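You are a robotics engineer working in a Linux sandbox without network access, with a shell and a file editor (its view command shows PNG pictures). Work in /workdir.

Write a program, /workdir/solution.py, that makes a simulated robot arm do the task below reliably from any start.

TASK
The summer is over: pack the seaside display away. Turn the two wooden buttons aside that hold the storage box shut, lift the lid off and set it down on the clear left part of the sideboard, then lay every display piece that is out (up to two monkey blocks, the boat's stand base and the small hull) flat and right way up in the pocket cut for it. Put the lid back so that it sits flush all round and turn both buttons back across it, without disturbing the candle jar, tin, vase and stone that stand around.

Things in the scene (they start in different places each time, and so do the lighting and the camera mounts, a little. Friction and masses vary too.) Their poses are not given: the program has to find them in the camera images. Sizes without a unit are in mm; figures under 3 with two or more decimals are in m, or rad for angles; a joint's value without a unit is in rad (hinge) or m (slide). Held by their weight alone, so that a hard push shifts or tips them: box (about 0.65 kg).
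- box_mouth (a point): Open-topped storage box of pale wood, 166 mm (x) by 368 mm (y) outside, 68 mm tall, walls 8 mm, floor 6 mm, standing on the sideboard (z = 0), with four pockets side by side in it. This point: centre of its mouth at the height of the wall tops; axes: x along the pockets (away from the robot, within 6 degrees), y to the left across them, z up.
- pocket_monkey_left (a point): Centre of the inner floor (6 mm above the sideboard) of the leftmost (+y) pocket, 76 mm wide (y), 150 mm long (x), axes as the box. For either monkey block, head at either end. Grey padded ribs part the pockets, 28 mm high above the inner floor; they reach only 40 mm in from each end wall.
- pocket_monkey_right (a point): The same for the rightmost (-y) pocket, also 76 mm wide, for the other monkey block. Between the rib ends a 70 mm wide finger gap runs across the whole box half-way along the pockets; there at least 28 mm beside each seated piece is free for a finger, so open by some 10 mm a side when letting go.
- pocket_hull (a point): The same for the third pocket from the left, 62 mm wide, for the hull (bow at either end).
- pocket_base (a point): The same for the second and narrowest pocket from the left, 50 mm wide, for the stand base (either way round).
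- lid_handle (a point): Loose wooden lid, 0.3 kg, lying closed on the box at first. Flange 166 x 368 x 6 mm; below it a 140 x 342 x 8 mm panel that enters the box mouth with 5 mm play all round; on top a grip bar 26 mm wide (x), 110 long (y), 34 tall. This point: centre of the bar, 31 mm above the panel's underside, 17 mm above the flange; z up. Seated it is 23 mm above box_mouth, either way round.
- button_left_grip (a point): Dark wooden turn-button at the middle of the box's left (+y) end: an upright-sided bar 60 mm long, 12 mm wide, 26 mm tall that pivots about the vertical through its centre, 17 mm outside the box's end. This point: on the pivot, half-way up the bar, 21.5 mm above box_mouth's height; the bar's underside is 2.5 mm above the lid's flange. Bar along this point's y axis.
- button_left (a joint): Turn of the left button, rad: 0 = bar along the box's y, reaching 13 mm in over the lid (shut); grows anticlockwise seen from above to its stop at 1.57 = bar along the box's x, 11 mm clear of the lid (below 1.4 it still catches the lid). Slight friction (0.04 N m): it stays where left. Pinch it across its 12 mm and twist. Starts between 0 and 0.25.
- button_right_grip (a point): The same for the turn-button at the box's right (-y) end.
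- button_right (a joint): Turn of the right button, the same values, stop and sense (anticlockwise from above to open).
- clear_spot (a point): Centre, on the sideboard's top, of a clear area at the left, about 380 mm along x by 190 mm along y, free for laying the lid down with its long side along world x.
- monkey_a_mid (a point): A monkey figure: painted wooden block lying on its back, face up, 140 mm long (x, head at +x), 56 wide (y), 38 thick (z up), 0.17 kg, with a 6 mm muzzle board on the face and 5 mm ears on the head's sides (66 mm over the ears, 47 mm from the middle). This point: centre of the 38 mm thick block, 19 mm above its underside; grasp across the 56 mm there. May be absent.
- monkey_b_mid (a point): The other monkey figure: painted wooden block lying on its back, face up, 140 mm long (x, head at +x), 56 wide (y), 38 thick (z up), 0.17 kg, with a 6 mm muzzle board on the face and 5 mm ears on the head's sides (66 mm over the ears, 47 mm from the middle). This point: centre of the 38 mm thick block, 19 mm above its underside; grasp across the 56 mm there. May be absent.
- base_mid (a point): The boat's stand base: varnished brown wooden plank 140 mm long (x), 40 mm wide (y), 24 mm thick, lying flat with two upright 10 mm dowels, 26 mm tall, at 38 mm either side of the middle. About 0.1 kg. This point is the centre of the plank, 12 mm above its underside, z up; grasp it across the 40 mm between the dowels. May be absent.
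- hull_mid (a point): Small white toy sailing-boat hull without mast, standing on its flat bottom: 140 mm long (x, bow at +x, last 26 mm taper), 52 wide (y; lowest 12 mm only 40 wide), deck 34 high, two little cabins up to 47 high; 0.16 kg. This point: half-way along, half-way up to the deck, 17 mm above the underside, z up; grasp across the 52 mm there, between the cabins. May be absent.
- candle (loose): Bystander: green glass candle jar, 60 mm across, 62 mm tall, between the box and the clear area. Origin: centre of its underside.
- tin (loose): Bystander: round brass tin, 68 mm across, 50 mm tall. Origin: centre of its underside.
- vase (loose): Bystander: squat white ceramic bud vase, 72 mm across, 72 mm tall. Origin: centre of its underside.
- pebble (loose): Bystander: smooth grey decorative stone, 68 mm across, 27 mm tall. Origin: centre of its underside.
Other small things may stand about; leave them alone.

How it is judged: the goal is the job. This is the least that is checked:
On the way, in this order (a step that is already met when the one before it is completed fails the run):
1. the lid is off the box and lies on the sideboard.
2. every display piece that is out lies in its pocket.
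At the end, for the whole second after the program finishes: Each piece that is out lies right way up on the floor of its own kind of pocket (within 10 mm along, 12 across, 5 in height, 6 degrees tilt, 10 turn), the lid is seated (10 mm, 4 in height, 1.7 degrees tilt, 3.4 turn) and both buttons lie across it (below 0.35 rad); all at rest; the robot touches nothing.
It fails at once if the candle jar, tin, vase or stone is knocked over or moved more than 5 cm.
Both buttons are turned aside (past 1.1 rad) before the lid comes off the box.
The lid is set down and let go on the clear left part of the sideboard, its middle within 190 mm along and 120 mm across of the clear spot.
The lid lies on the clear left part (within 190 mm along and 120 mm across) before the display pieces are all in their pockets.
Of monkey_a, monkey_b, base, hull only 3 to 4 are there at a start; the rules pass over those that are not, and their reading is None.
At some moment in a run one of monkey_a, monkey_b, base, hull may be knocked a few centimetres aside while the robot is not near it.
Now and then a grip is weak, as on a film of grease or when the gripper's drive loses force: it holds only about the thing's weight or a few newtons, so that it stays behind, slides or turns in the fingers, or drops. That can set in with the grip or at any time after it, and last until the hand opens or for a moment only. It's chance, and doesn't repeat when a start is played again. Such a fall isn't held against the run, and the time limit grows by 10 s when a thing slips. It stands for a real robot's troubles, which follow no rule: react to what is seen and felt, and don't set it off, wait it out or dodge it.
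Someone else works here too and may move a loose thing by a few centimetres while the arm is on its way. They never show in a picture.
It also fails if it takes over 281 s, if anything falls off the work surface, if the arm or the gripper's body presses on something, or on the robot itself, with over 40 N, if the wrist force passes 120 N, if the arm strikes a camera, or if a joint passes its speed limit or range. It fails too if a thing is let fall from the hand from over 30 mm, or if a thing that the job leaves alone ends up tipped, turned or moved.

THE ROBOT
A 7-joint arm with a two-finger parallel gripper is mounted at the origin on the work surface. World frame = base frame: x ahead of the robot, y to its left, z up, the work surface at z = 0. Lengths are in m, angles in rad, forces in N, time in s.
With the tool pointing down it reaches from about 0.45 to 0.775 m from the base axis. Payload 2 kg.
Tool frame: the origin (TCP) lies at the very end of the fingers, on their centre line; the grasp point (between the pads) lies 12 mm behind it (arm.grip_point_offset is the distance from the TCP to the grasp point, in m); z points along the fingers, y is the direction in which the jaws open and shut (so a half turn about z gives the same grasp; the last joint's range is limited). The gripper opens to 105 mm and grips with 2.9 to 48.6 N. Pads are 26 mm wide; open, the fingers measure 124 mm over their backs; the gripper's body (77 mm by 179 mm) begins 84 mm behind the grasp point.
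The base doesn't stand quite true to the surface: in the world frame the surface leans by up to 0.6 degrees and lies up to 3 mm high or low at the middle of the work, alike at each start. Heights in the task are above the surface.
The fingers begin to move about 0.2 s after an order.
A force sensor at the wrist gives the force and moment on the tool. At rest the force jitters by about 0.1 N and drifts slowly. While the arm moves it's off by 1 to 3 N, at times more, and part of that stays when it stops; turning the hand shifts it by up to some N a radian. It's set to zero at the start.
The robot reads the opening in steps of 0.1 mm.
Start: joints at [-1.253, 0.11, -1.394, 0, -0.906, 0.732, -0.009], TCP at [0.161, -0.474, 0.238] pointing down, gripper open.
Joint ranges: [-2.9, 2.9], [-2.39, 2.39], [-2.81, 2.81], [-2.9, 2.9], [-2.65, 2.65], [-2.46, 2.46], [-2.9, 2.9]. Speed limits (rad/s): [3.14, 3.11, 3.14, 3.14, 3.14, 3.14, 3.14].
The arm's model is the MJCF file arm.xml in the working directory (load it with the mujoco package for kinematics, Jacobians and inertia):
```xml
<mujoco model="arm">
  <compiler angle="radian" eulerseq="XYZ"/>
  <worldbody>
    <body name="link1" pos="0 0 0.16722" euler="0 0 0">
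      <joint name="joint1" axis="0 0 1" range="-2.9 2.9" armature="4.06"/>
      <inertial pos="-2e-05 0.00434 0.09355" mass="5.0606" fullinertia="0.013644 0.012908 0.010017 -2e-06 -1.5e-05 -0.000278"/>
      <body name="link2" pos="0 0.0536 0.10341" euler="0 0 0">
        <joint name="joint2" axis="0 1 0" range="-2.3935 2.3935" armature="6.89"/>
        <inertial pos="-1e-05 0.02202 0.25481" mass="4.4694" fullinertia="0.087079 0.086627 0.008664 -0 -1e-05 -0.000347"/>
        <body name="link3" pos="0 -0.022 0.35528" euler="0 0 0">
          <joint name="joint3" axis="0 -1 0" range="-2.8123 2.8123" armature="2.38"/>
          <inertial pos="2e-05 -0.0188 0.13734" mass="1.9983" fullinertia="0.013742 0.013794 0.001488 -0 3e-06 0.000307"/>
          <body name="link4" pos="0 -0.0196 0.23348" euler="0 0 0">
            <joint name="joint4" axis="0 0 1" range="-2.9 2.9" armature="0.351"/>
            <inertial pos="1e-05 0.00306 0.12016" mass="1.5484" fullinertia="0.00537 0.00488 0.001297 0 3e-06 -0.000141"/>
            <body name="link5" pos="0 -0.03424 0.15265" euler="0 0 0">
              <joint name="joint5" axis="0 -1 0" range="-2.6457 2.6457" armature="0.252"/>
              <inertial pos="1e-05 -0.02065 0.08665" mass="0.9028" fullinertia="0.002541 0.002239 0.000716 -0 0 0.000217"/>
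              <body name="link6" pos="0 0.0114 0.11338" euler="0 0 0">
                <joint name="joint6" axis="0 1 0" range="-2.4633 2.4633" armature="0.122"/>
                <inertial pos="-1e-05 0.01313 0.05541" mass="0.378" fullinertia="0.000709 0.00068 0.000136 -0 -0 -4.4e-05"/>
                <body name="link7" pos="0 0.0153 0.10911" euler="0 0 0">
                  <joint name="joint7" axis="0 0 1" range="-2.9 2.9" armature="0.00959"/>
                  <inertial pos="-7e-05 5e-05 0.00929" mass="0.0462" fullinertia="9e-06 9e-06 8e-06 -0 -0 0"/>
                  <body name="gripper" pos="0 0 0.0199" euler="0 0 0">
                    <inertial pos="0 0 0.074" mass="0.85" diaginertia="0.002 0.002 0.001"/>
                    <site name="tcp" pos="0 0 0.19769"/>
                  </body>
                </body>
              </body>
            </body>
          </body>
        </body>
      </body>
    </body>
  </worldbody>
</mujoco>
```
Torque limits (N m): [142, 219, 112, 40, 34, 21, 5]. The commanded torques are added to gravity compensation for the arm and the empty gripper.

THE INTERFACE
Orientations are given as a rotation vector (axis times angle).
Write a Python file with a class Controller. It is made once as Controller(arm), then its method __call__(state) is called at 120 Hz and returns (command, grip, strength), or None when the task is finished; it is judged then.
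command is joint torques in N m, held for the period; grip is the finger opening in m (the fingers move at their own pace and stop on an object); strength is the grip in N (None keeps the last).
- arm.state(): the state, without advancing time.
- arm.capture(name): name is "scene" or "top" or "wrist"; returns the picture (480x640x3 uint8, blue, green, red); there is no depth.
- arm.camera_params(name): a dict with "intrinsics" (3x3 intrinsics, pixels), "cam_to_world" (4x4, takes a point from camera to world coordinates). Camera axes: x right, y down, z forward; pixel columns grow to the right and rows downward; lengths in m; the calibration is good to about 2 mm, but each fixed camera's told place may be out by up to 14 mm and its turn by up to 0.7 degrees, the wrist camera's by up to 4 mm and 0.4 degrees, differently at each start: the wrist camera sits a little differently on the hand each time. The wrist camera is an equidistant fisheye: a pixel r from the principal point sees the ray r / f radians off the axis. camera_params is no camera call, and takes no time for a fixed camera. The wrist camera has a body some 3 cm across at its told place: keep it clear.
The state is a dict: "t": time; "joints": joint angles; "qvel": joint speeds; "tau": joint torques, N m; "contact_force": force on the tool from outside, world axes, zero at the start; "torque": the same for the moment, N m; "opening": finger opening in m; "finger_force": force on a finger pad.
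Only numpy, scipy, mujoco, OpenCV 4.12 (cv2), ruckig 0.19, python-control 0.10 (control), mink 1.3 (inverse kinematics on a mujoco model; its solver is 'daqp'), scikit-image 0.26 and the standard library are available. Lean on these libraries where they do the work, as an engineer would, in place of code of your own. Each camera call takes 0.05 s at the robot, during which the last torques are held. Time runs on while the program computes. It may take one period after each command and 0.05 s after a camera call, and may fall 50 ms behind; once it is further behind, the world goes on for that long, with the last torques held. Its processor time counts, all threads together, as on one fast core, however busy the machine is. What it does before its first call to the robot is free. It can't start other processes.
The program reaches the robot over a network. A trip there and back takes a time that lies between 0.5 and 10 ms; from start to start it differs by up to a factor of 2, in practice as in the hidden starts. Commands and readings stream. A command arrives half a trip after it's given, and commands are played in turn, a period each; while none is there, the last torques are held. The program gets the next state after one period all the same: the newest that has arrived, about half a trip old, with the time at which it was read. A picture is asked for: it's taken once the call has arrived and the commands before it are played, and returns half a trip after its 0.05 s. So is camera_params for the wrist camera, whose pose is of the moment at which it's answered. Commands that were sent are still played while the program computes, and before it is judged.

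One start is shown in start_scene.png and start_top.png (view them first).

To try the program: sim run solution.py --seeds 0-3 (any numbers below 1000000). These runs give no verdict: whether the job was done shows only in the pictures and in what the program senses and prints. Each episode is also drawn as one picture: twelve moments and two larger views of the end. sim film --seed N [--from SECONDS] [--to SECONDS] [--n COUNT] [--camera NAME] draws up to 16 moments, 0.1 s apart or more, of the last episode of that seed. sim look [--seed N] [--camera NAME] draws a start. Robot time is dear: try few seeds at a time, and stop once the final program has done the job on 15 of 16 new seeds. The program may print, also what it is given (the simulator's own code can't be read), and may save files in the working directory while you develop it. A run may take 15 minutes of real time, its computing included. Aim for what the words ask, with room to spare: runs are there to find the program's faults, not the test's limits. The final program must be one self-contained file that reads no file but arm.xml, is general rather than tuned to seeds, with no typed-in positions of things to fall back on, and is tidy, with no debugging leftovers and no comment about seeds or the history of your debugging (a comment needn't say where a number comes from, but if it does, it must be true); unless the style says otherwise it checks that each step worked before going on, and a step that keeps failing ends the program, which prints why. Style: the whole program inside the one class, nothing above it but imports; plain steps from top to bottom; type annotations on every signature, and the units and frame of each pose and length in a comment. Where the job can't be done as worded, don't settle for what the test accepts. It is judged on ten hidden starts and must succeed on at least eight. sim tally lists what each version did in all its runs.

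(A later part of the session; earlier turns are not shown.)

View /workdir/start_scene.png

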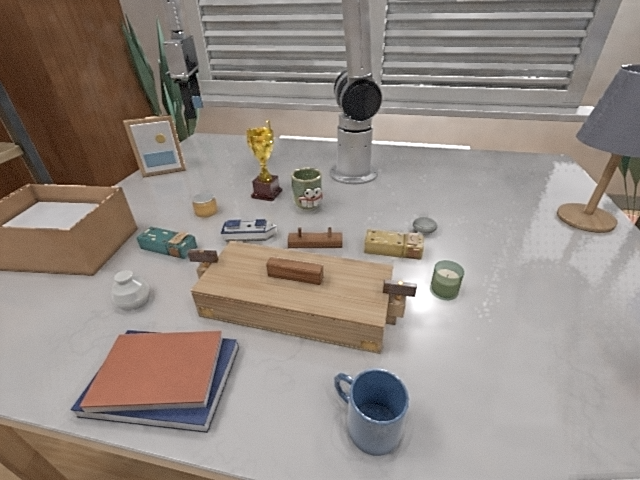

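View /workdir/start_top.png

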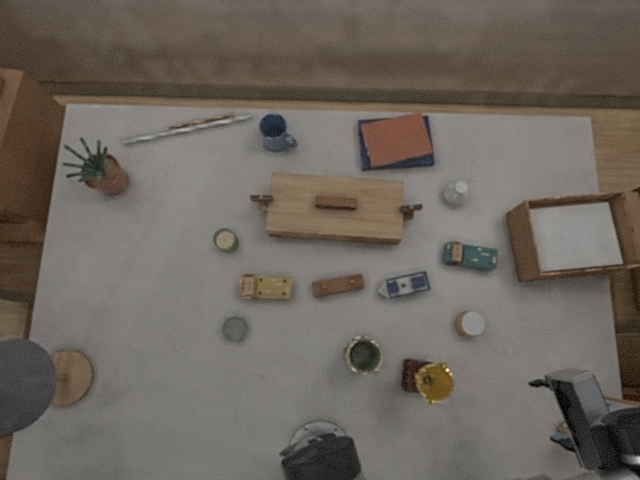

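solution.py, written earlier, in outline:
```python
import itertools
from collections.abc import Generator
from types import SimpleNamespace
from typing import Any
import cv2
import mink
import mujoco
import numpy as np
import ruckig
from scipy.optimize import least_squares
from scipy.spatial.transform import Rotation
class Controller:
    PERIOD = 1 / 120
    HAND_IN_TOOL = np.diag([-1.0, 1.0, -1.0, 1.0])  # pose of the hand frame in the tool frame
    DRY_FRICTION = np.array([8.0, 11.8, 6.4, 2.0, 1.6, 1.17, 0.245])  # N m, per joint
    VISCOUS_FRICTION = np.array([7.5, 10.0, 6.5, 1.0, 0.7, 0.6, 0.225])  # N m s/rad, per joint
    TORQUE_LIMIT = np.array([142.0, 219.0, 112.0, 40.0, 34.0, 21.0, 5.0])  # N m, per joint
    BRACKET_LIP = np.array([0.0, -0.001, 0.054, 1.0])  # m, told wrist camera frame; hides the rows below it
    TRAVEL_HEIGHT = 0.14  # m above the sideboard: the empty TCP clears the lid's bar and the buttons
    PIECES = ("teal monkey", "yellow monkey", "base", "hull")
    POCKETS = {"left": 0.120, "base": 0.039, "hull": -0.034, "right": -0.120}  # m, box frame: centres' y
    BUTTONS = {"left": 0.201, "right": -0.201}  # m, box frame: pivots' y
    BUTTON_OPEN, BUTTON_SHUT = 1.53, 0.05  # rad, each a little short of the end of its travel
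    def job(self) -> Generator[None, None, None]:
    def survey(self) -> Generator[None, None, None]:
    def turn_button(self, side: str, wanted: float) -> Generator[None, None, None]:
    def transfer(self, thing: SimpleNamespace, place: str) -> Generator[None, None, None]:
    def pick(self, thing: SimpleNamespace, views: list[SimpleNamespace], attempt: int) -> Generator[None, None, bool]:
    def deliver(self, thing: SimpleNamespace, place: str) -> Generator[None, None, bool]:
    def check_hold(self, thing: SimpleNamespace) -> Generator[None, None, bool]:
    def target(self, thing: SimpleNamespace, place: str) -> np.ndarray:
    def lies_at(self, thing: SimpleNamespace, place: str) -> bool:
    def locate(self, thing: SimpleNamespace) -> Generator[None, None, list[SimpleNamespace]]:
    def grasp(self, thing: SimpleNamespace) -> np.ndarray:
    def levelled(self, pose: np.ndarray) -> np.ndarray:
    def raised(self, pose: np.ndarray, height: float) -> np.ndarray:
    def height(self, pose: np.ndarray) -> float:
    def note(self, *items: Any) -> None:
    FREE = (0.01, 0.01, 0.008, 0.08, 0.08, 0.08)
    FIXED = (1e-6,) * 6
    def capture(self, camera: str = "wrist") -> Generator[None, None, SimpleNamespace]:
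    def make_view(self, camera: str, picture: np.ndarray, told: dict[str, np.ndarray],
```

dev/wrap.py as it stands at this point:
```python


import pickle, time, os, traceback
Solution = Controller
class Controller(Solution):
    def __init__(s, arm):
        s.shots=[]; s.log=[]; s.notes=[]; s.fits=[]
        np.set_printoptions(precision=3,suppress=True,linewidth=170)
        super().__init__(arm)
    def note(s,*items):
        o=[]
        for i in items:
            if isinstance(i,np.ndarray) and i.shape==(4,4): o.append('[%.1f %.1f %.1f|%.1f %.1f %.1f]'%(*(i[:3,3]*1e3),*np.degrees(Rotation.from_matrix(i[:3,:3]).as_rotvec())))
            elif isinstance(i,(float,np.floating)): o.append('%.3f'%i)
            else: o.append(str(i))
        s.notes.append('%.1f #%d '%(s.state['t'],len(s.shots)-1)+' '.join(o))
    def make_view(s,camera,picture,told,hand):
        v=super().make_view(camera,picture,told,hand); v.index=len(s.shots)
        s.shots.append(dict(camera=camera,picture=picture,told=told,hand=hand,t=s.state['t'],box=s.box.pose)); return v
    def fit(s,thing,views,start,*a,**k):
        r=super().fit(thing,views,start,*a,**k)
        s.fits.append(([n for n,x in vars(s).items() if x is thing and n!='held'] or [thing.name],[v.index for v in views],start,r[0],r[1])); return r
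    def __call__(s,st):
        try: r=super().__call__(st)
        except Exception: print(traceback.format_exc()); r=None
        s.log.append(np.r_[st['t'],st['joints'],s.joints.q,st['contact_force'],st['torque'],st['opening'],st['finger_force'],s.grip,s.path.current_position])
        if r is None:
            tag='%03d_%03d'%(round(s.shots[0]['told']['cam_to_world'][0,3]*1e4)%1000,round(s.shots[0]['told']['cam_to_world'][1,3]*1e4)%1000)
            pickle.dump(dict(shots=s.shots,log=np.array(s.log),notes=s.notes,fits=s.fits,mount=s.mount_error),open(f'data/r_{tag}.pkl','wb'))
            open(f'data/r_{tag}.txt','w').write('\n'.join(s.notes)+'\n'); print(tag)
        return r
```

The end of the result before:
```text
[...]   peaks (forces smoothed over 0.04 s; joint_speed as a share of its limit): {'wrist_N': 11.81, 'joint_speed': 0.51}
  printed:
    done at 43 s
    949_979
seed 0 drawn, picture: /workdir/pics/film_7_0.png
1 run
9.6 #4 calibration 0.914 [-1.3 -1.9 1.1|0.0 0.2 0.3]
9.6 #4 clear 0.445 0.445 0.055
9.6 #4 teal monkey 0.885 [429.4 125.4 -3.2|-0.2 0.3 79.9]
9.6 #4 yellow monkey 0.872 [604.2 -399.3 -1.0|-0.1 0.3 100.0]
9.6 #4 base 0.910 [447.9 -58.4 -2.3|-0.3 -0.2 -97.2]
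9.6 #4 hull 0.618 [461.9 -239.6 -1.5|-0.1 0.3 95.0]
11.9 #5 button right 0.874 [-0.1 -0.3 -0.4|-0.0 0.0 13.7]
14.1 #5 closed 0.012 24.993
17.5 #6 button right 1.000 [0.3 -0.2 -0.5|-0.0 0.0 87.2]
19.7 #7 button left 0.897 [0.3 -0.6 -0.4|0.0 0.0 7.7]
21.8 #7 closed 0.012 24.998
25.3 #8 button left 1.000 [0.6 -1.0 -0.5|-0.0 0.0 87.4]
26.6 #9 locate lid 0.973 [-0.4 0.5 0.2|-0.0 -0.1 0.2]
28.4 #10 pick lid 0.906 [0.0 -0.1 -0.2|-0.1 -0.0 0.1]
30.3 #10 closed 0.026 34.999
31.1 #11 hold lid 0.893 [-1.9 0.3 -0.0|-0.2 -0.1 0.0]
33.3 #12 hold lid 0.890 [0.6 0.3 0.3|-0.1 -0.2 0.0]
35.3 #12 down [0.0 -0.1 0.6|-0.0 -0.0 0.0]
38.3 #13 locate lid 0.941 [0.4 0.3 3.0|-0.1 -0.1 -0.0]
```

```bash
cd /workdir; cat > dev/show.py <<'E'
import sys,pickle,numpy as np,cv2
sys.path.insert(0,'.')
import solution
class A:
    def state(s): return dict(t=0,joints=np.array([-1.253,.11,-1.394,0,-.906,.732,-.009]))
def load(tag):
    D=pickle.load(open(f'data/r_{tag}.pkl','rb')); c=solution.Controller(A()); c.mount_error=D['mount']; return D,c
def view(c,D,i):
    s=D['shots'][i]; v=c.make_view(s['camera'],s['picture'],s['told'],s['hand']); v.picture=s['picture']; return v
def thing(c,n): return getattr(c,n) if hasattr(c,n) else [p for p in c.pieces if p.name==n][0]
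def draw(c,im,v,th,P,z):
    m=c.match_edges(th,v,np.linalg.inv(v.pose)@P,1.5)
    for u,n,w,o in zip(m.pixels,m.across,m.weights,m.offsets):
        p=((u-o*n)+.5)*z-.5; cv2.circle(im,tuple(np.round(p).astype(int).tolist()),1,(0,255,0) if abs(o)<.7 and w>.5 else (0,255,255) if abs(o)<1.5 and w>.5 else (0,0,255),-1)
if __name__=='__main__':
    D,c=load(sys.argv[1]); idx=[j for a in sys.argv[2].split(',') for j in (range(int(a.split('-')[0]),int(a.split('-')[-1])+1))]; z=float(sys.argv[3]) if len(sys.argv)>3 else 1; I=[]
    view(c,D,0)
    for i in idx:
        v=view(c,D,i); im=cv2.resize(cv2.convertScaleAbs(v.picture[:300] if v.fisheye else v.picture[100:400],alpha=1.25),None,fx=z,fy=z,interpolation=cv2.INTER_CUBIC)
        last={f[0][0]:f for f in D['fits'] if f[1][-1]==i}
        for n,f in last.items(): draw(c,im,v,thing(c,n),f[3],z)
        cv2.putText(im,f"#{i} {D['shots'][i]['t']:.0f}s",(4,im.shape[0]-8),0,.6,(0,255,255),2); I.append(im)
    n=int(3/z)
    while len(I)%n: I.append(I[0]*0)
    cv2.imwrite('m.png',np.vstack([np.hstack(I[i:i+n]) for i in range(0,len(I),n)]))
E
python dev/show.py 949_979 5,6,8-18 1.5
```

View /workdir/m.png

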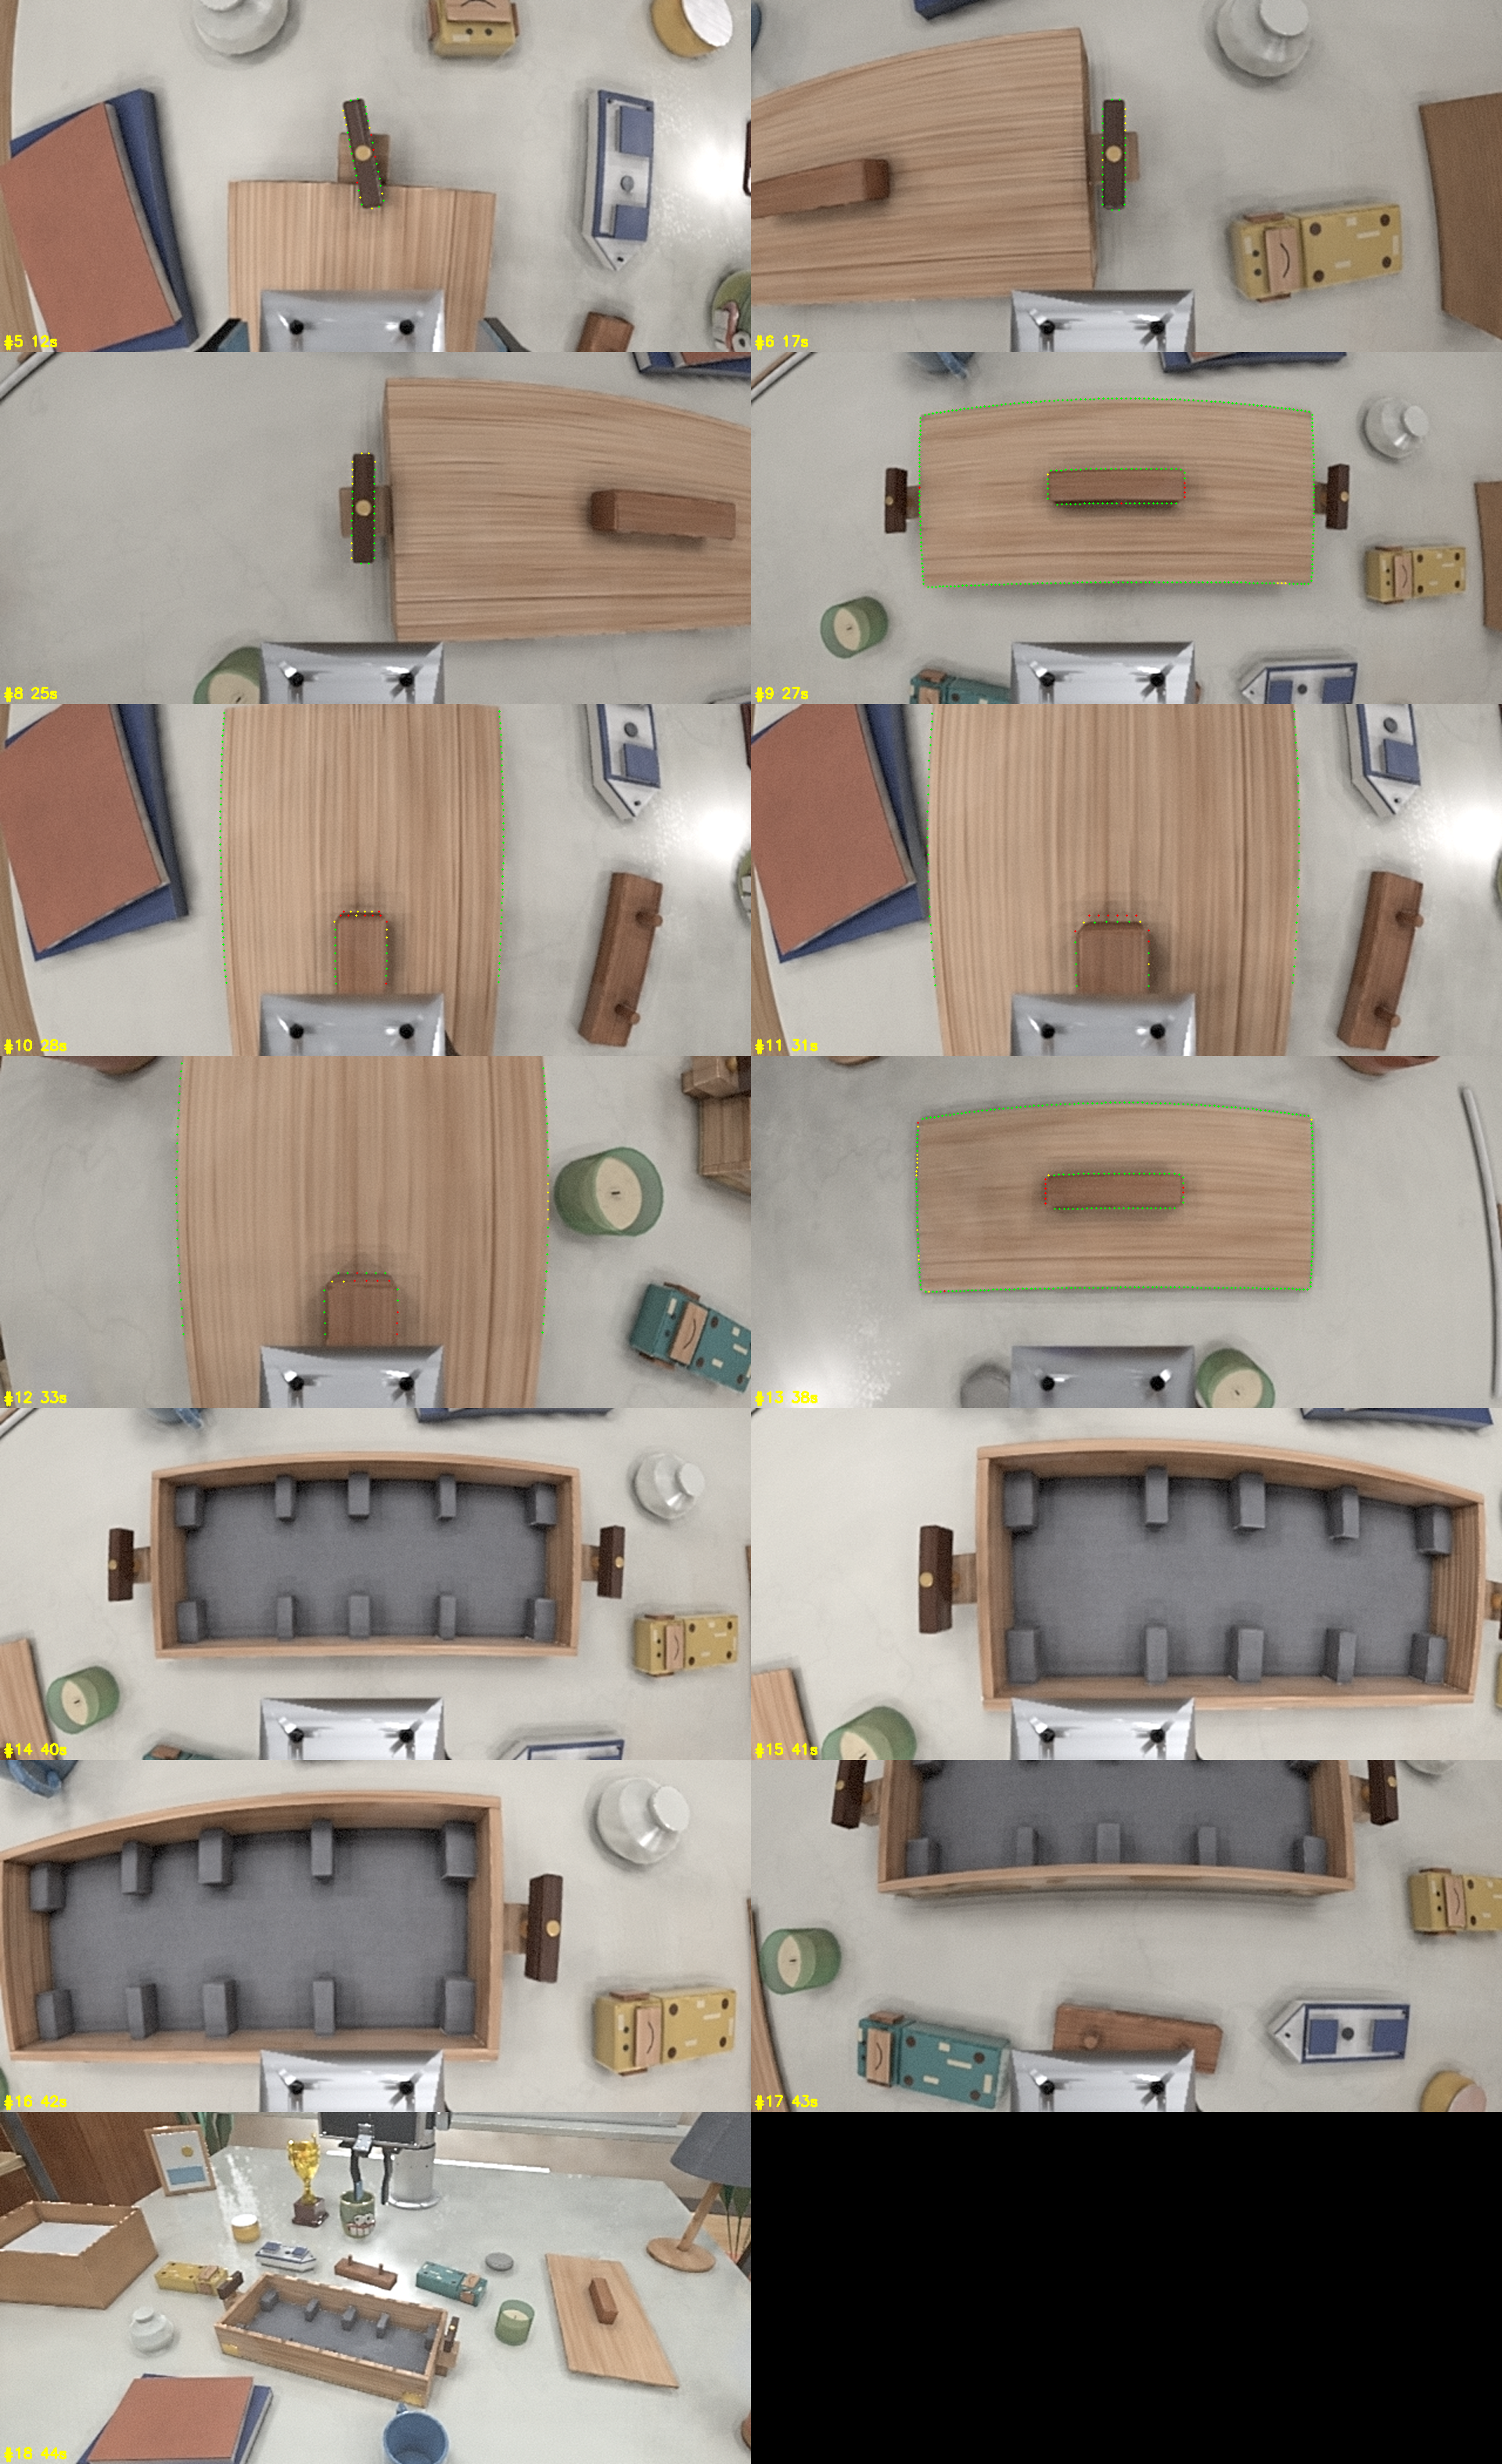

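```bash
cd /workdir; cat > dev/t3.py <<'E'
import sys; sys.path.insert(0,'dev')
from show import *
import matplotlib; matplotlib.use('Agg'); import matplotlib.pyplot as plt
np.set_printoptions(precision=2,suppress=True,linewidth=170)
D,c=load('949_979'); view(c,D,0); V=[view(c,D,i) for i in (14,15,16,17)]; B=D['shots'][14]['box']
for vs in (V,V[:1],V[1:2],V[2:3],V[3:]):
    P,q,_=c.fit(c.box,vs,B,(.01,.01,.005,.01,.01,.05)); d=np.linalg.inv(B)@P; print(q,d[:3,3]*1e3,np.degrees(solution.Rotation.from_matrix(d[:3,:3]).as_rotvec()))
B=c.fit(c.box,V,B,(.01,.01,.005,.01,.01,.05))[0]
fig,ax=plt.subplots(3,1,figsize=(20,20))
for a,v in zip(ax,V):
    Y,X=np.meshgrid(np.arange(190,-190,-.2),np.arange(80,-80,-.2)); P=np.dstack([X,Y,X*0+34])/1e3; R=np.linalg.inv(v.pose)@B
    a.imshow(cv2.convertScaleAbs(cv2.remap(v.picture,c.project(v,P@R[:3,:3].T+R[:3,3]).astype(np.float32),None,cv2.INTER_CUBIC),alpha=2)[...,::-1],extent=(190,-190,-80,80)); a.set_xticks(range(-190,191,10)); a.grid(alpha=.3,c='y')
plt.tight_layout(); plt.savefig('m.png',dpi=100)
E
python dev/t3.py
```

View /workdir/m.png

```text
0.7382218837738037 [-0.67 -0.39  0.41] [0.22 0.36 0.18]
0.7853968143463135 [-0.75 -0.33  0.38] [0.23 0.34 0.15]
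0.7740152478218079 [-0.55 -0.77  2.02] [ 1.19 -0.6   0.49]
0.8156118392944336 [-0.94  1.32  5.76] [ 0.27 -1.61  0.26]
0.7545827627182007 [ 0.02 -0.28  0.13] [-0.17  0.02  0.12]
```

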